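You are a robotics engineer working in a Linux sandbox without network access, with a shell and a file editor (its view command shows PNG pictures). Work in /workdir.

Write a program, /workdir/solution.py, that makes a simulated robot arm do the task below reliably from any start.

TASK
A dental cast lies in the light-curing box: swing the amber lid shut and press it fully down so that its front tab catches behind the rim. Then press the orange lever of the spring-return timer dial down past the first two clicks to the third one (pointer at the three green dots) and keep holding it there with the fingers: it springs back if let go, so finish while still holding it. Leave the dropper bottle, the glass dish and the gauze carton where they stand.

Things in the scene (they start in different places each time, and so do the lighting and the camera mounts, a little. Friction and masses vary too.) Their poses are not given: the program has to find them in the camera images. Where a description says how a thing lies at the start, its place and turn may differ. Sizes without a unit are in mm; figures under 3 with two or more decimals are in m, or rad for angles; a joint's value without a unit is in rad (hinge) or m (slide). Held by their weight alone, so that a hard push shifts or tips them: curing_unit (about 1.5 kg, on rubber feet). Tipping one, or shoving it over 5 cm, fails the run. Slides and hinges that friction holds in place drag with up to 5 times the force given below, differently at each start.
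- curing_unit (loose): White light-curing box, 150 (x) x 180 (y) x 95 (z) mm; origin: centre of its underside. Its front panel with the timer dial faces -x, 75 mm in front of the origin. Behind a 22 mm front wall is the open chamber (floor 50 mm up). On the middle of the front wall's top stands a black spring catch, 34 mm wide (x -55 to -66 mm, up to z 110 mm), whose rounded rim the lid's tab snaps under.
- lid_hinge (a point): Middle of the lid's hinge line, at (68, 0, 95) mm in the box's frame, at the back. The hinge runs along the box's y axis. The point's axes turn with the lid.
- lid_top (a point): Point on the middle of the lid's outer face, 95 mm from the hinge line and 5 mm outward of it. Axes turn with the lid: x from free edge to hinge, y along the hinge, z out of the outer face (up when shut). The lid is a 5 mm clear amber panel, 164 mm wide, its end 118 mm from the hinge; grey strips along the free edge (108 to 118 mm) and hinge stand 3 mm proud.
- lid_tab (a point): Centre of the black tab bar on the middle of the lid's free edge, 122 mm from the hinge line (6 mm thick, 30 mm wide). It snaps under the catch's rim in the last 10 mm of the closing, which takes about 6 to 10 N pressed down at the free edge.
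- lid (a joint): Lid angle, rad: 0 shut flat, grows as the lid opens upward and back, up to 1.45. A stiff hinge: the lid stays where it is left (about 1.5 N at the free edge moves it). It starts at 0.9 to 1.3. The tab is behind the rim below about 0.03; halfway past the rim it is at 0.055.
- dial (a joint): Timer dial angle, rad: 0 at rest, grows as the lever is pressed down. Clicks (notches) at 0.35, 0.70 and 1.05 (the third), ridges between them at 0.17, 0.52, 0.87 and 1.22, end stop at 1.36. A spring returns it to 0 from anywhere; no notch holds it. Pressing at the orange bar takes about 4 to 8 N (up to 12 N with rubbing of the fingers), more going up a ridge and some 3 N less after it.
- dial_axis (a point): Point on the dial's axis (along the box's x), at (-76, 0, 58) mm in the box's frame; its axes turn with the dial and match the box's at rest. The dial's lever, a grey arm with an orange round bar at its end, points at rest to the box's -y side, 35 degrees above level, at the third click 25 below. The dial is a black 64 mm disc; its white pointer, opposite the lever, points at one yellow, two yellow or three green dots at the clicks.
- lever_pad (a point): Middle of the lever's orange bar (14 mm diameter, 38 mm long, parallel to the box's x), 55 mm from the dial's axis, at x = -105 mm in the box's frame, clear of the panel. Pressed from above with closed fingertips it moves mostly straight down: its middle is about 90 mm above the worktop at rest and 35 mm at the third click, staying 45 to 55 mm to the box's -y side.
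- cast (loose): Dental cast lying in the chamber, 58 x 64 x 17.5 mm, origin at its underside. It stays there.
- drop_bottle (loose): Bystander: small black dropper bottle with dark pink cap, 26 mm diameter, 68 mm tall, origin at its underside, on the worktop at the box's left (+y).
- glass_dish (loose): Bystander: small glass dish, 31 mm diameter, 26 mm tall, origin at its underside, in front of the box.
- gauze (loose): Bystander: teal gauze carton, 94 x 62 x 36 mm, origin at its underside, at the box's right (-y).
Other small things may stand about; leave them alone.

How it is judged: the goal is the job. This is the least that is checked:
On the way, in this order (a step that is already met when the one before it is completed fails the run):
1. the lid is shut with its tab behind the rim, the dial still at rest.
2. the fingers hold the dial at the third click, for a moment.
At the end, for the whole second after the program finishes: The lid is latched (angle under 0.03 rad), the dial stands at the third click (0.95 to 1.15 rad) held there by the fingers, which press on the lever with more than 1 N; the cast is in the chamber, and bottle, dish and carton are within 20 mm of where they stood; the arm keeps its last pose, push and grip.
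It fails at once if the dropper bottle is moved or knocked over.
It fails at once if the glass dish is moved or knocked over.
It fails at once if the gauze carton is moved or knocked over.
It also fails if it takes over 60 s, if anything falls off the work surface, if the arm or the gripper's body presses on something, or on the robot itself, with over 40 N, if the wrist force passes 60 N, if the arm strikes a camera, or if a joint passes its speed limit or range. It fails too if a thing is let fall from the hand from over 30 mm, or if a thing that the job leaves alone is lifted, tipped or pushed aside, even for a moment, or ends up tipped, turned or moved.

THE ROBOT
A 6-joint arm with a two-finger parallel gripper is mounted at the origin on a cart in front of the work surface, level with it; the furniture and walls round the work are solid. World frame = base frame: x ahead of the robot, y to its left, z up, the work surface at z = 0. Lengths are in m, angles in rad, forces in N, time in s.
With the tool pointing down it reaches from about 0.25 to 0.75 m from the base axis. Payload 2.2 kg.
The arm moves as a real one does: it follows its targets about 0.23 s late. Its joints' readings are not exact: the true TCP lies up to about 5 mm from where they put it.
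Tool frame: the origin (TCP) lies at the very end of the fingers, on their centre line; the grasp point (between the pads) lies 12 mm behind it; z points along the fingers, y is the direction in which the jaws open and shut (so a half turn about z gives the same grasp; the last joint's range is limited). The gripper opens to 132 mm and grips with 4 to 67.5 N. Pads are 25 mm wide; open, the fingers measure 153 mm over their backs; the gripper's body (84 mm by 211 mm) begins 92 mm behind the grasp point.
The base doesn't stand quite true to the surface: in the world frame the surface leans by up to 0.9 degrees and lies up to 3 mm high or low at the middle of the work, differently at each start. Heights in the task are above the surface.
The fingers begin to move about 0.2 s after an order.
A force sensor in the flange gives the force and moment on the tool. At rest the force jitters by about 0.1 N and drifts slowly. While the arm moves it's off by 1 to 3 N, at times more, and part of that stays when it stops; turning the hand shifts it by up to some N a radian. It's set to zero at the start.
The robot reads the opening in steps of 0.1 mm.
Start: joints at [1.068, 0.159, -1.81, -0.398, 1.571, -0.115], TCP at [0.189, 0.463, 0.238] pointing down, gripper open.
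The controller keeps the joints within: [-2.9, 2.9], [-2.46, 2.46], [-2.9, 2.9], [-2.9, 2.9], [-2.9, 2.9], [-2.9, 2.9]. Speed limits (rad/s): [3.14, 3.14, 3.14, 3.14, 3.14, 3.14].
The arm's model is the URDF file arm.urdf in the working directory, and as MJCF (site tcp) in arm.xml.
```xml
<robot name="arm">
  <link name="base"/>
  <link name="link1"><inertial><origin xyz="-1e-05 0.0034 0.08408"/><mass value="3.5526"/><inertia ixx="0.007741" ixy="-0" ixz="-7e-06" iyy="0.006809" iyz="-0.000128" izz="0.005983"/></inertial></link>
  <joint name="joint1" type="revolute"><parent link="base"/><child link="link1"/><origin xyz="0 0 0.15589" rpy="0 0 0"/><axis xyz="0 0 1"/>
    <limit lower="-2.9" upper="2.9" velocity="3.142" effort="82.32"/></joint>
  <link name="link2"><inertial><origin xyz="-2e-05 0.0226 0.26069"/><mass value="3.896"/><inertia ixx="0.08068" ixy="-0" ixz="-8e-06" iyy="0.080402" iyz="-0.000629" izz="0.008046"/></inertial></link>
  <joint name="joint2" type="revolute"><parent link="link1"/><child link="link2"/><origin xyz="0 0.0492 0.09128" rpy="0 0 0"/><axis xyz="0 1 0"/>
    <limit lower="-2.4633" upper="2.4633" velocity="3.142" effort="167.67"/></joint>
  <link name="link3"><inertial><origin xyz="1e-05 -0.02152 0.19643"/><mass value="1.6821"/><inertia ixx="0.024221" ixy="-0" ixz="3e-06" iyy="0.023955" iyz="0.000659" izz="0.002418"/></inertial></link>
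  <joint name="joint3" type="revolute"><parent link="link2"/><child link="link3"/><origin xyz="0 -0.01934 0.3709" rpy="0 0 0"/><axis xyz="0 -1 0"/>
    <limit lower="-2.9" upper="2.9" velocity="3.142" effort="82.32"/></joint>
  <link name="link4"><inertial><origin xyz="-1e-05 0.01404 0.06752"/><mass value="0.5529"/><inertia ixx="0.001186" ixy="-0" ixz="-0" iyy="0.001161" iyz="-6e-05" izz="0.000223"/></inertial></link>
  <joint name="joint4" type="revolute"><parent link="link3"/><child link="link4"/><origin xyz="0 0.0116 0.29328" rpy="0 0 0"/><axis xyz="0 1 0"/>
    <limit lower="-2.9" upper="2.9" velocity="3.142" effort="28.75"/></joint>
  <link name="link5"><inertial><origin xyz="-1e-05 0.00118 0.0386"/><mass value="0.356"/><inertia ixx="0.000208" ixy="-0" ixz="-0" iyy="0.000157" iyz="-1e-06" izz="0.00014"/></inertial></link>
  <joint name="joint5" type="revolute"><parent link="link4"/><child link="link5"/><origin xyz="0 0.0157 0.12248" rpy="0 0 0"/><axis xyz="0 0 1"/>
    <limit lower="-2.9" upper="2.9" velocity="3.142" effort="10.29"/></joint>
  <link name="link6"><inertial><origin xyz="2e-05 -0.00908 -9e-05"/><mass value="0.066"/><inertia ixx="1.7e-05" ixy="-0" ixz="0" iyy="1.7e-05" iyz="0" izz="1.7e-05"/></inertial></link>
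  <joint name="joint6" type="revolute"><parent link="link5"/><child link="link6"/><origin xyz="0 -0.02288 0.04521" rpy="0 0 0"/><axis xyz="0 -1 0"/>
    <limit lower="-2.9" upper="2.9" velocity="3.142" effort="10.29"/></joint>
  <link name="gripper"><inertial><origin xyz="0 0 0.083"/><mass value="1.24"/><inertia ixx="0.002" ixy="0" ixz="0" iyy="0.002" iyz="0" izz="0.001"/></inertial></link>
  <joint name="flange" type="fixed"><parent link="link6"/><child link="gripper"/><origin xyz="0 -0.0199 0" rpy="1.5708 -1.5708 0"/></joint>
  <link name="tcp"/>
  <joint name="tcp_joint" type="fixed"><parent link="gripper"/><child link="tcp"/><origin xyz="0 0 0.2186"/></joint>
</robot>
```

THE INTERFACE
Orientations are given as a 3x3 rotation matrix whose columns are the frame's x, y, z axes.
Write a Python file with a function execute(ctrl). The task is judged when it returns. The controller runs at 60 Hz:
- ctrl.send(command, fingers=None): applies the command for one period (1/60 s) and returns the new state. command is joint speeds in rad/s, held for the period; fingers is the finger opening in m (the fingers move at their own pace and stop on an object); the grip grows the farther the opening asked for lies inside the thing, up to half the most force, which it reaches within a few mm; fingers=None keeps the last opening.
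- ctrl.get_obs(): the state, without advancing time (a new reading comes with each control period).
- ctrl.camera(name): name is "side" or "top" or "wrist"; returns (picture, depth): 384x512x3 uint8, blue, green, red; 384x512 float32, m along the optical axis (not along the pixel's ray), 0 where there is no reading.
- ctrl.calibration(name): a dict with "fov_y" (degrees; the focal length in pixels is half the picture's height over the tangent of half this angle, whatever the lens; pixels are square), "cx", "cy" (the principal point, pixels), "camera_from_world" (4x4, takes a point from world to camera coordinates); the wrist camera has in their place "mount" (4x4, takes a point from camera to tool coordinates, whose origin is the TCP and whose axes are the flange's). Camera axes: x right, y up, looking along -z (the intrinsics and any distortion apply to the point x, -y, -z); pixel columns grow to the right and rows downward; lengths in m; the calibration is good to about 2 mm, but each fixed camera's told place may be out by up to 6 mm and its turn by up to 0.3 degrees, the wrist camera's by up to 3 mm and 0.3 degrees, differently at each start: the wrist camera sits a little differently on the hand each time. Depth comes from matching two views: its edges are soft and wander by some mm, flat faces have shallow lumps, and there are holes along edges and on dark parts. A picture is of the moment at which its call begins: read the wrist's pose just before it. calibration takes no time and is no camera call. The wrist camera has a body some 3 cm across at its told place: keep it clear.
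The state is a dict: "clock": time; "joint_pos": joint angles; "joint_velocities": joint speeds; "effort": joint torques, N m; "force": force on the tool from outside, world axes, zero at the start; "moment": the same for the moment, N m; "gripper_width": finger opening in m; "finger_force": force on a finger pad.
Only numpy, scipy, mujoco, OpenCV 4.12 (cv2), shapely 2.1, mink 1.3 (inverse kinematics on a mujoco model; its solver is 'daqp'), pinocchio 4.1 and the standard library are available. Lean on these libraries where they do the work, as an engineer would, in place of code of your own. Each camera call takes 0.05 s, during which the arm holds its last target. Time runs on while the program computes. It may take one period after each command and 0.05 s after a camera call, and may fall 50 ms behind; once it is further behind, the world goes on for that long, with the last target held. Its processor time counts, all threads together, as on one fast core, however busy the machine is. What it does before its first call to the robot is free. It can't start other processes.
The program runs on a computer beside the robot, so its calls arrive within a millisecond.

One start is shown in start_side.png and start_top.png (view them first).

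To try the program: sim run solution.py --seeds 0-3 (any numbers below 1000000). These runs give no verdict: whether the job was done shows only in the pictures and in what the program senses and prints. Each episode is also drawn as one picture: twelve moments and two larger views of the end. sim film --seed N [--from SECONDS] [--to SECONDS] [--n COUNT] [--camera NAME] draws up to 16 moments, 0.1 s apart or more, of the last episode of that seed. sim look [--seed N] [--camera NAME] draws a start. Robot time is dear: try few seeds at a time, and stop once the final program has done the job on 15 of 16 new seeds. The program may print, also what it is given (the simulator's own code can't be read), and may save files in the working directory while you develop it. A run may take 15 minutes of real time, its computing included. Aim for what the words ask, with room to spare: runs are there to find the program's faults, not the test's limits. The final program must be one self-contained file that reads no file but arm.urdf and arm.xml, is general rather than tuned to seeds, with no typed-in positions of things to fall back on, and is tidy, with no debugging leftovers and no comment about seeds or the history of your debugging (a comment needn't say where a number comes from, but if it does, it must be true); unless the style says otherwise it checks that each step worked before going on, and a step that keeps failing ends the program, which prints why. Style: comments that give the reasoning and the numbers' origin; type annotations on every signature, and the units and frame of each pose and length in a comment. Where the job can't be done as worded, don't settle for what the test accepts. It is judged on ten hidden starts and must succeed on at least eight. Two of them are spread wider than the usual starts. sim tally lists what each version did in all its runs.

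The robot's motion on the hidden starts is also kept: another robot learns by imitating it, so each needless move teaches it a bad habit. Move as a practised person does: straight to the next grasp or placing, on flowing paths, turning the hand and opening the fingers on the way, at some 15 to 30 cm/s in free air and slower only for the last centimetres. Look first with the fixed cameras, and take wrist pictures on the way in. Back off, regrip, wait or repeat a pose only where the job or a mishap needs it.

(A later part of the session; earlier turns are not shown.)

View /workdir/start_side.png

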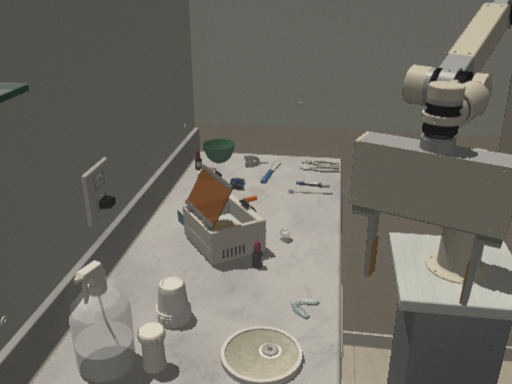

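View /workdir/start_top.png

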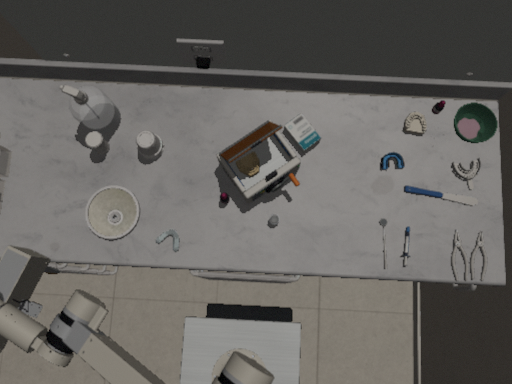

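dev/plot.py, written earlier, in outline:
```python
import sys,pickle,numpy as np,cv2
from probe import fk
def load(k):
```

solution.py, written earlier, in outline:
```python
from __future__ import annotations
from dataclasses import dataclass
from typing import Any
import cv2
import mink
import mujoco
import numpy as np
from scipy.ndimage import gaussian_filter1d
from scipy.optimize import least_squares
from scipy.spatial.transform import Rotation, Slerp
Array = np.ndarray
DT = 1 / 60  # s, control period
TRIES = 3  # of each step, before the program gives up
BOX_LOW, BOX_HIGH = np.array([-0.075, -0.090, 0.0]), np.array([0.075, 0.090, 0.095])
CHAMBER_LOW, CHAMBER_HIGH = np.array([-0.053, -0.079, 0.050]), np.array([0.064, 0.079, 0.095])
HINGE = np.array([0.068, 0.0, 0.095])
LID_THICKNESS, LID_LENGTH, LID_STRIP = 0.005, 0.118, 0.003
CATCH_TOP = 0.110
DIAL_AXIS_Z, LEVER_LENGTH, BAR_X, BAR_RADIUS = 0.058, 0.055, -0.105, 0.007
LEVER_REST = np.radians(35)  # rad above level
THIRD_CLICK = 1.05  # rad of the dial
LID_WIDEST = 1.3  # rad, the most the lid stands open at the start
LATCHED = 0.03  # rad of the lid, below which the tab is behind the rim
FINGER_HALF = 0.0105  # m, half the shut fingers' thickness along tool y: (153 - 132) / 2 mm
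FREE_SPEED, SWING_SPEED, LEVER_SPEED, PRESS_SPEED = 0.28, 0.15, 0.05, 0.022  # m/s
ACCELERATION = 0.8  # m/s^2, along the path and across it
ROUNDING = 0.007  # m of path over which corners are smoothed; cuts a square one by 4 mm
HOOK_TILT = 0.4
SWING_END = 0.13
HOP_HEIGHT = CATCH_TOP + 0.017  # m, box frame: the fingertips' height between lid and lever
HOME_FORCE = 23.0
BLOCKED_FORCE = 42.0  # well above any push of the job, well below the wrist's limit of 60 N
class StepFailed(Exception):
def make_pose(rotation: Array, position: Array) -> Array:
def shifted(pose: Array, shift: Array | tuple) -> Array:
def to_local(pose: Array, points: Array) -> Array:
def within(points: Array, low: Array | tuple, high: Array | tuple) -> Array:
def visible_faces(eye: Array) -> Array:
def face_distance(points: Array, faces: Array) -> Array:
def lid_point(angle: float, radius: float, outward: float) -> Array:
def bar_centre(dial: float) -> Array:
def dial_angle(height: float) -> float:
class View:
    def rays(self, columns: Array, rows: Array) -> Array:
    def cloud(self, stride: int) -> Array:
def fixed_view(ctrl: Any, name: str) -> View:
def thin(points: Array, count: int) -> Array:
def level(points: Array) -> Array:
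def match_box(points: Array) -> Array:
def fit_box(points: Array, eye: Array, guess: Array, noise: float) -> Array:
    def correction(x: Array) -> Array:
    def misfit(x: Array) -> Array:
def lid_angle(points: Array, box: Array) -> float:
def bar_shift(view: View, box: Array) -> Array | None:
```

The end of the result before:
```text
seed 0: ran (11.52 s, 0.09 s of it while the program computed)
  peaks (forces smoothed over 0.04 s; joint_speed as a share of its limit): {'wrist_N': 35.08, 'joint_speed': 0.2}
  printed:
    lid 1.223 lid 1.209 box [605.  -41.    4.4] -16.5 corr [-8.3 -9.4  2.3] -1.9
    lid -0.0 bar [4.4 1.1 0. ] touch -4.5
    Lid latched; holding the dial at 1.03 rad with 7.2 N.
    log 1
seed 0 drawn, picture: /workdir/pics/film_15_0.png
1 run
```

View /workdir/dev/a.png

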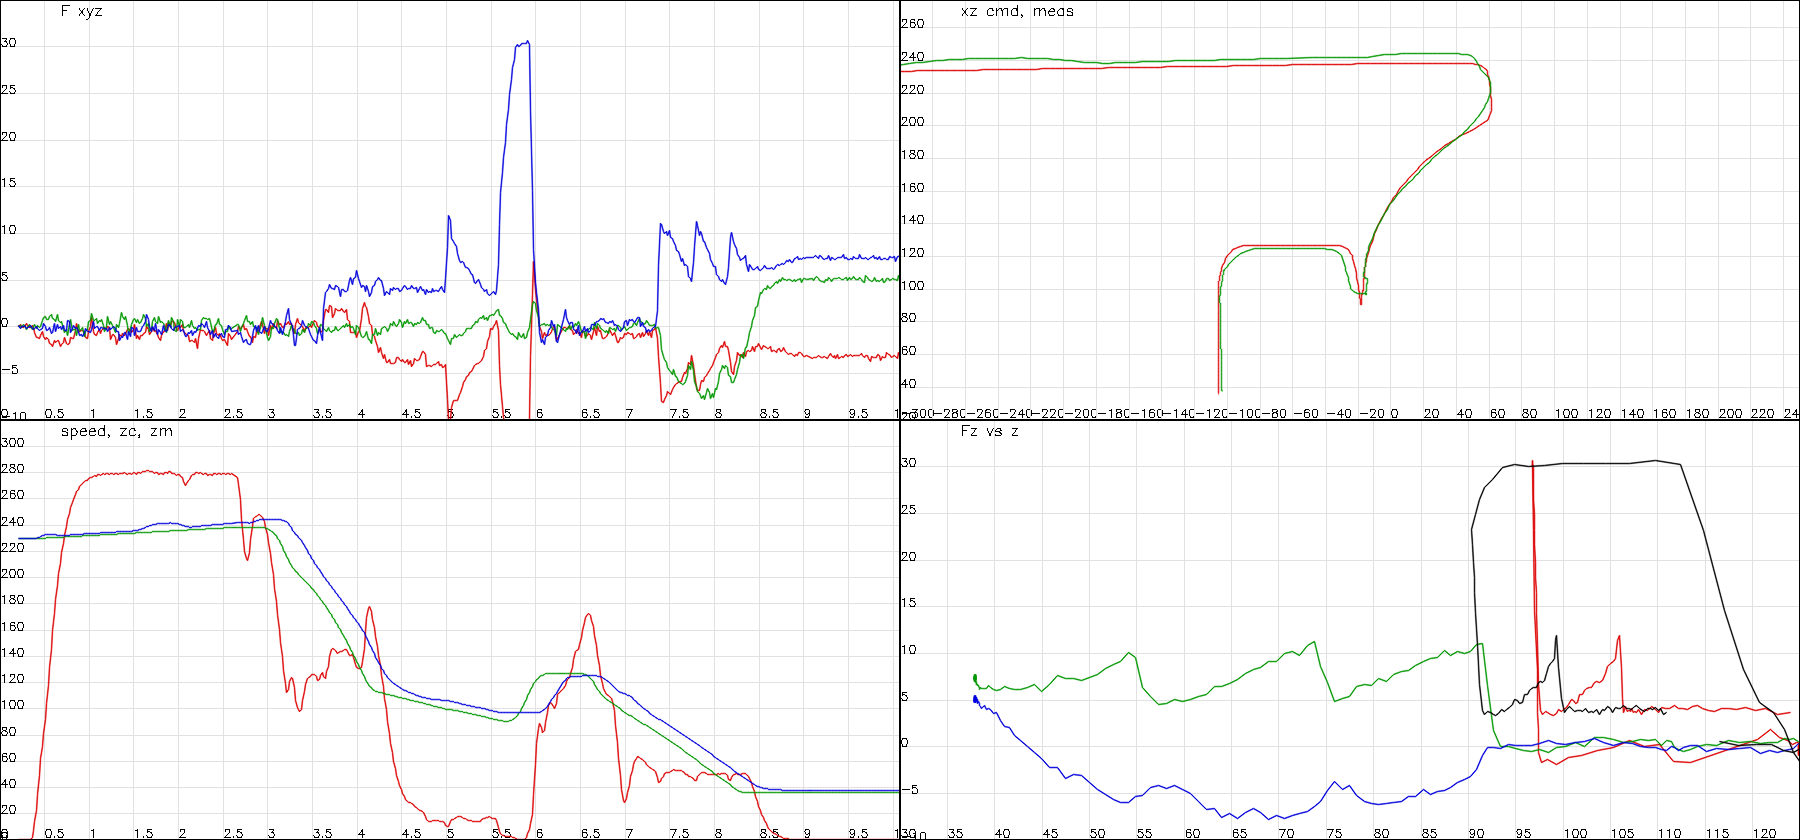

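```bash
cd /workdir; sim run dev/try.py --seeds 5,11,1,6 2>&1 | grep -v drawn
cat > dev/multi.py <<'E'
import sys;sys.path.insert(0,'dev')
from plot import *
ks=sys.argv[1:];A=[];B=[];Cc=[];D=[];ims=[]
for k in ks:
    t,C,M,F,shots,box=load(k);j=np.argmax((M[:,0]<-80)&(M[:,2]<125)&(abs(M[:,1])<70));i=np.argmax(M[:,2]<125)
    A.append((t,F[:,2]));B.append((t,F[:,0]));Cc+=[(M[j:,2],F[j:,2])];D.append((M[:,0],M[:,2]))
    w=[r[0] for n,o,r,c in shots if n=='wrist'];ims.append(np.hstack([w[0],w[1],cv2.resize(w[-1][70:262,170:426],None,fx=2,fy=2)]))
cv2.imwrite('dev/a.png',np.vstack([np.hstack([chart(A,(2,11),(-5,45),.5,5,title='Fz'),chart(B,(2,11),(-30,20),.5,5,title='Fx')]),np.hstack([chart(Cc,(30,110),(-3,18),5,2,title='lever'),chart(D,(-300,250),(20,277),20,20)])]))
cv2.imwrite('dev/b.png',np.vstack(ims))
E
python dev/multi.py 2 3 4 5
```

View /workdir/dev/a.png

View /workdir/dev/b.png

```text
seed 5: ran (10.15 s, 0.1 s of it while the program computed)
  peaks (forces smoothed over 0.04 s; joint_speed as a share of its limit): {'wrist_N': 38.84, 'joint_speed': 0.38}
  printed:
    lid 0.912 lid 0.958 box [505.  164.    1.3] 21.5 corr [-7.6 -4.  -2. ] -0.5
    lid 0.001 bar [3.7 1.4 0. ] touch -1.9
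    Lid latched; holding the dial at 1.04 rad with 8.9 N.
    log 2
seed 11: ran (10.97 s, 0.09 s of it while the program computed)
  peaks (forces smoothed over 0.04 s; joint_speed as a share of its limit): {'wrist_N': 38.0, 'joint_speed': 0.23}
  printed:
    lid 0.944 lid 0.998 box [536.7 -53.6  -2.8] -14.0 corr [ 2.3 -5.4 -4.2] -0.3
    lid -0.003 bar [2.5 0.4 0. ] touch -1.0
    Lid latched; holding the dial at 1.04 rad with 9.1 N.
    log 4
seed 1: ran (10.83 s, 0.1 s of it while the program computed)
  peaks (forces smoothed over 0.04 s; joint_speed as a share of its limit): {'wrist_N': 39.33, 'joint_speed': 0.22}
  printed:
    lid 1.047 lid 1.048 box [ 5.774e+02  1.090e+01 -3.000e-01] -9.3 corr [ -6.8 -17.1  -3.6] 0.1
    lid -0.001 bar [4.  0.9 0. ] touch -3.1
    Lid latched; holding the dial at 1.04 rad with 7.9 N.
    log 5
seed 6: ran (11.21 s, 0.09 s of it while the program computed)
  peaks (forces smoothed over 0.04 s; joint_speed as a share of its limit): {'wrist_N': 38.31, 'joint_speed': 0.27}
  printed:
    lid 1.339 lid 1.281 box [560.6  17.2   5. ] 4.6 corr [-7.5 -2.9  3.3] -0.8
    lid 0.003 bar [4.4 1.6 0. ] touch -5.5
    Lid latched; holding the dial at 1.03 rad with 7.1 N.
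    log 3
4 run
```

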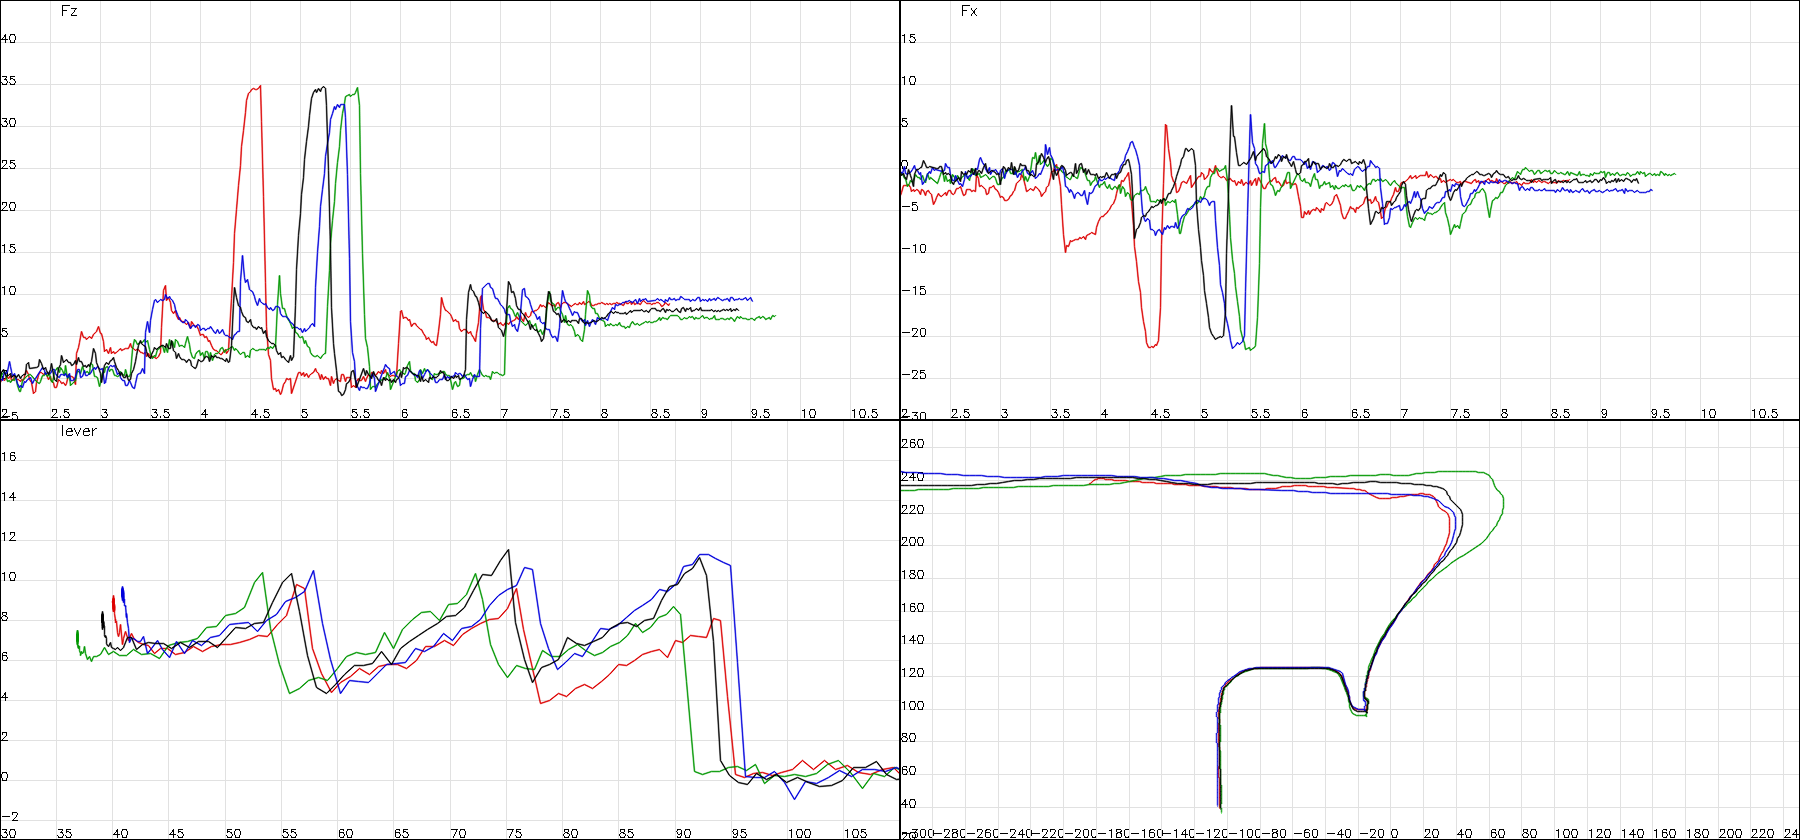

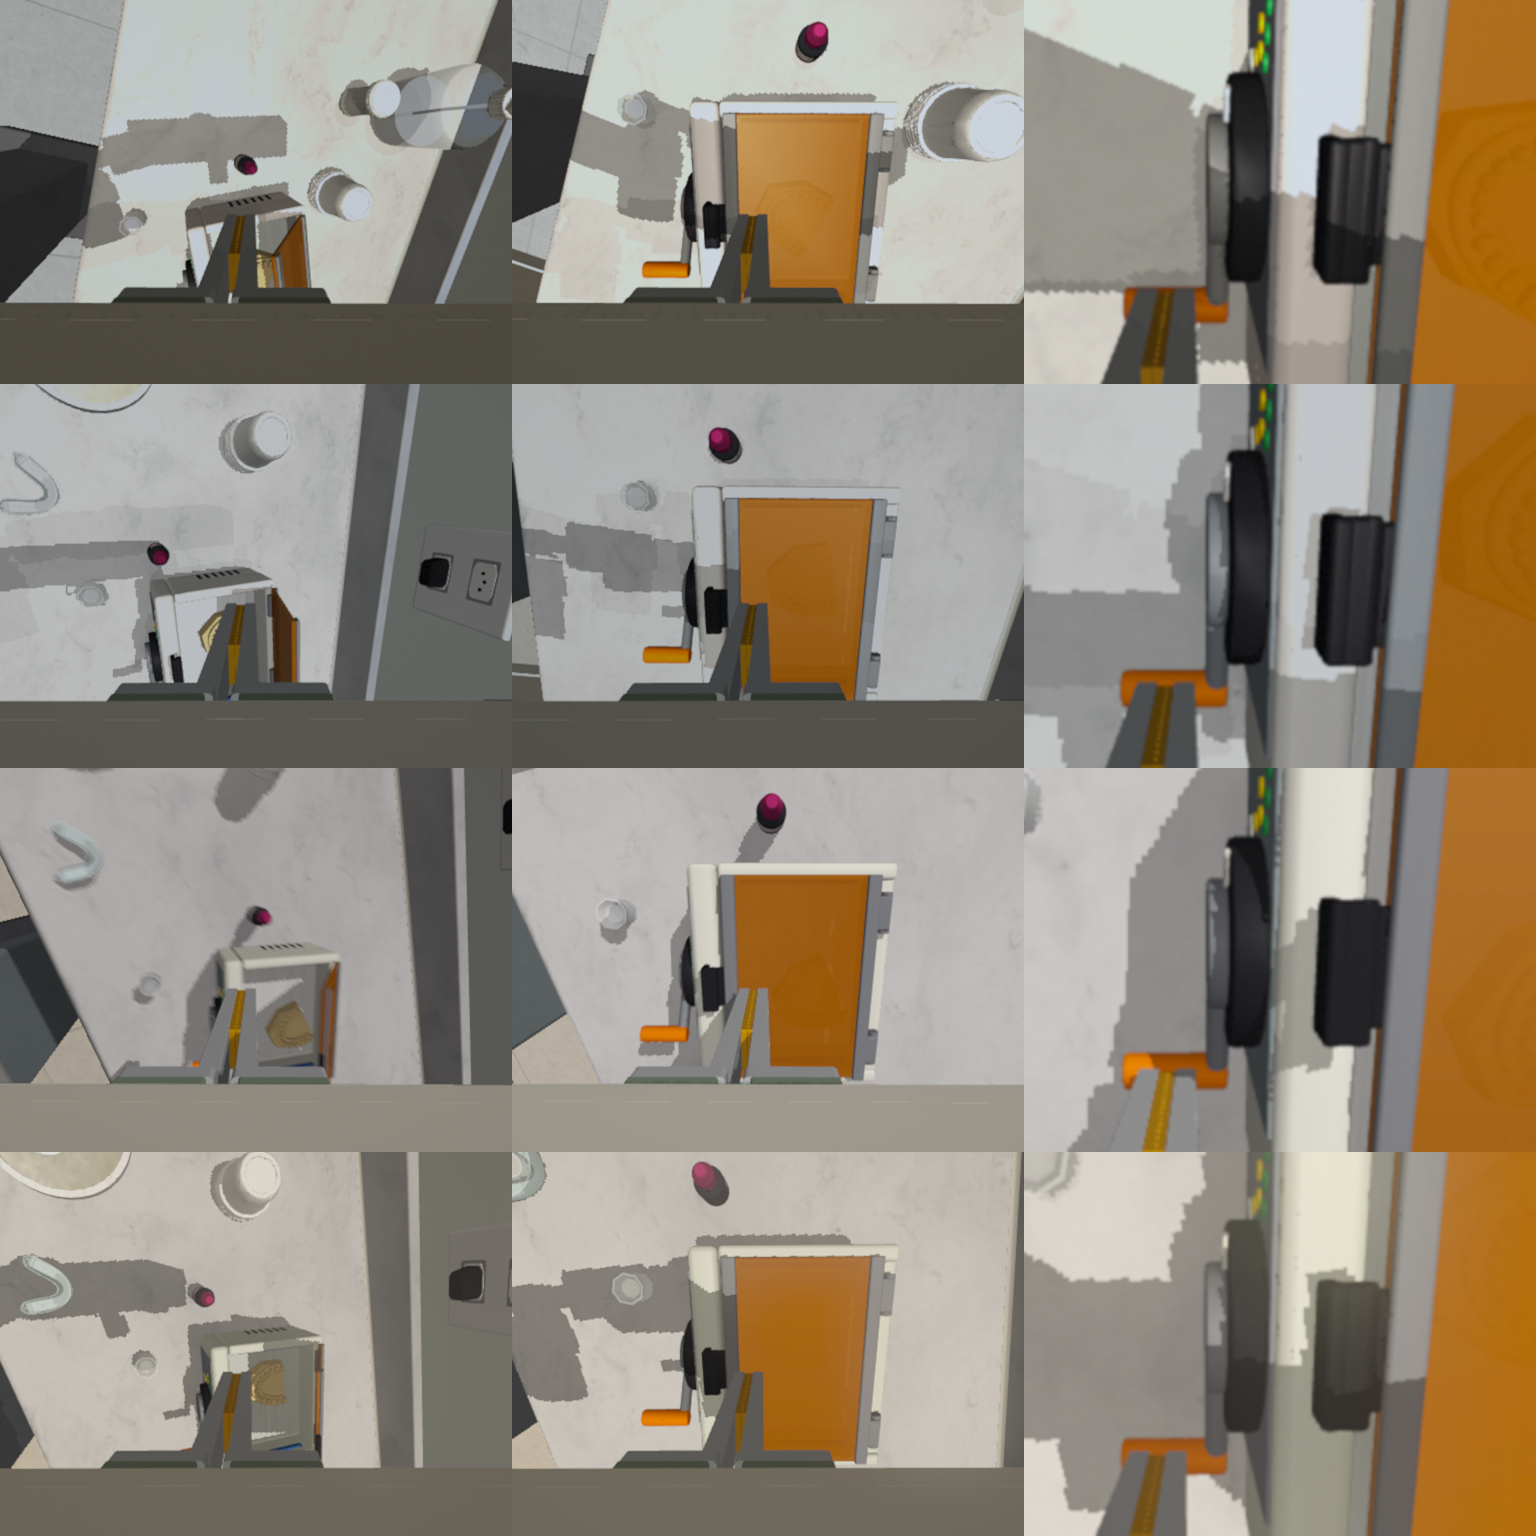

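```bash
cd /workdir; cat > dev/ev.py <<'E'
import sys;sys.path[:0]=['.','dev']
from plot import *
import solution as S
def view(sh):
    n,o,r,c=sh;p,R,_=fk(o['joint_pos']);return S.View(*r,c,S.make_pose(R,p)@c['mount']),S.make_pose(R,p)
out=[]
for k in sys.argv[1:]:
    t,C,M,F,shots,box=load(k);w=[s for s in shots if s[0]=='wrist']
    v,tool=view(w[-1]);hsv=cv2.cvtColor(v.picture,cv2.COLOR_BGR2HSV)
    r,c=np.nonzero(v.depth);P=v.pose[:3,3]+v.rays(c,r)*v.depth[r,c,None];L=S.to_local(box,P);TL=S.to_local(tool,P)
    org=(hsv[r,c,1]>150)&(hsv[r,c,0]>5)&(hsv[r,c,0]<25)
    bar=org&S.within(L,(-.13,-.08,.02),(-.083,-.02,.06))&(abs(TL[:,1])>.012)
    wall=S.within(L,(-.070,.025,.085),(-.058,.06,.105))
    dz=np.percentile(L[bar,2],70)-np.median(L[wall,2])+.095
    # bar's lateral place in the tool frame, from its colour outline
    m=cv2.inRange(hsv,(5,150,50),(25,255,255));rr,cc=np.nonzero(m);e=S.to_local(tool,v.pose[:3,3]);ry=v.rays(cc,rr)@tool[:3,:3];sp=e+ry*((.007-e[2])/ry[:,2:])
    k2=(abs(sp[:,0])<.025)&(sp[:,1]>.014)&(sp[:,1]<.025);bx=np.percentile(sp[k2,0],[2,98]).mean()
    sp0=e+ry*((0-e[2])/ry[:,2:]);v0,t0=view(w[0])
    m0=cv2.inRange(cv2.cvtColor(v0.picture,cv2.COLOR_BGR2HSV),(5,150,30),(25,255,255));rr,cc=np.nonzero(m0);ry=v0.rays(cc,rr)@t0[:3,:3];s0=e+ry*((0-e[2])/ry[:,2:]);k3=(abs(s0[:,1])<.005)&(abs(s0[:,0])<.025)
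    i=np.argmax(F[:,2])
    print(k,'dial(depth) %.3f'%S.dial_angle(dz),'bar tool-x %.1f'%(bx*1e3),'pad edge %.1f'%(s0[k3,0].max()*1e3),'cmd',C[-1].round(1),'meas',M[-1].round(1),'F',F[-1].round(1),'stop z %.1f lead %.1f'%(M[i,2],M[i,2]-C[:i,2].min()),'peak %.1f'%np.linalg.norm(F,axis=1).max())
    sd=[s for s in shots if s[0]=='side'][-1];cal=sd[3];f=192/np.tan(np.radians(cal['fov_y']/2));p=cal['camera_from_world']@box@np.array([-.06,0,.07,1]);u=int(cal['cx']+f*p[0]/-p[2]);vv=int(cal['cy']-f*p[1]/-p[2])
    out.append(cv2.resize(sd[2][0][vv-35:vv+35,u-35:u+35],None,fx=6,fy=6,interpolation=cv2.INTER_CUBIC))
cv2.imwrite('dev/c.png',np.hstack(out))
E
python dev/ev.py 1 2 3 4 5
```

```text
1 dial(depth) 1.051 bar tool-x 3.2 pad edge 7.5 cmd [-105.6  -52.    36.1] meas [-103.2  -54.2   37.9] F [-3.5  4.8  7.7] stop z 96.8 lead 6.4 peak 35.8
2 dial(depth) 1.072 bar tool-x 4.5 pad edge 12.0 cmd [-106.3  -51.7   38.7] meas [-104.9  -53.9   40. ] F [-1.4  7.2  8.9] stop z 99.0 lead 5.7 peak 40.5
3 dial(depth) 1.059 bar tool-x 4.7 pad edge 7.5 cmd [-105.6  -51.6   35.1] meas [-103.7  -54.7   36.9] F [-0.7  5.3  7.4] stop z 95.6 lead 5.8 peak 40.0
4 dial(depth) 1.062 bar tool-x 5.3 pad edge 6.8 cmd [-107.5  -52.7   39.7] meas [-105.8  -54.2   40.9] F [-2.6  5.6  9.1] stop z 99.3 lead 5.5 peak 38.7
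5 dial(depth) 1.046 bar tool-x 4.3 pad edge 6.8 cmd [-106.   -52.2   37.5] meas [-103.8  -54.4   39.1] F [-1.8  5.7  8.1] stop z 97.8 lead 6.6 peak 40.0
```

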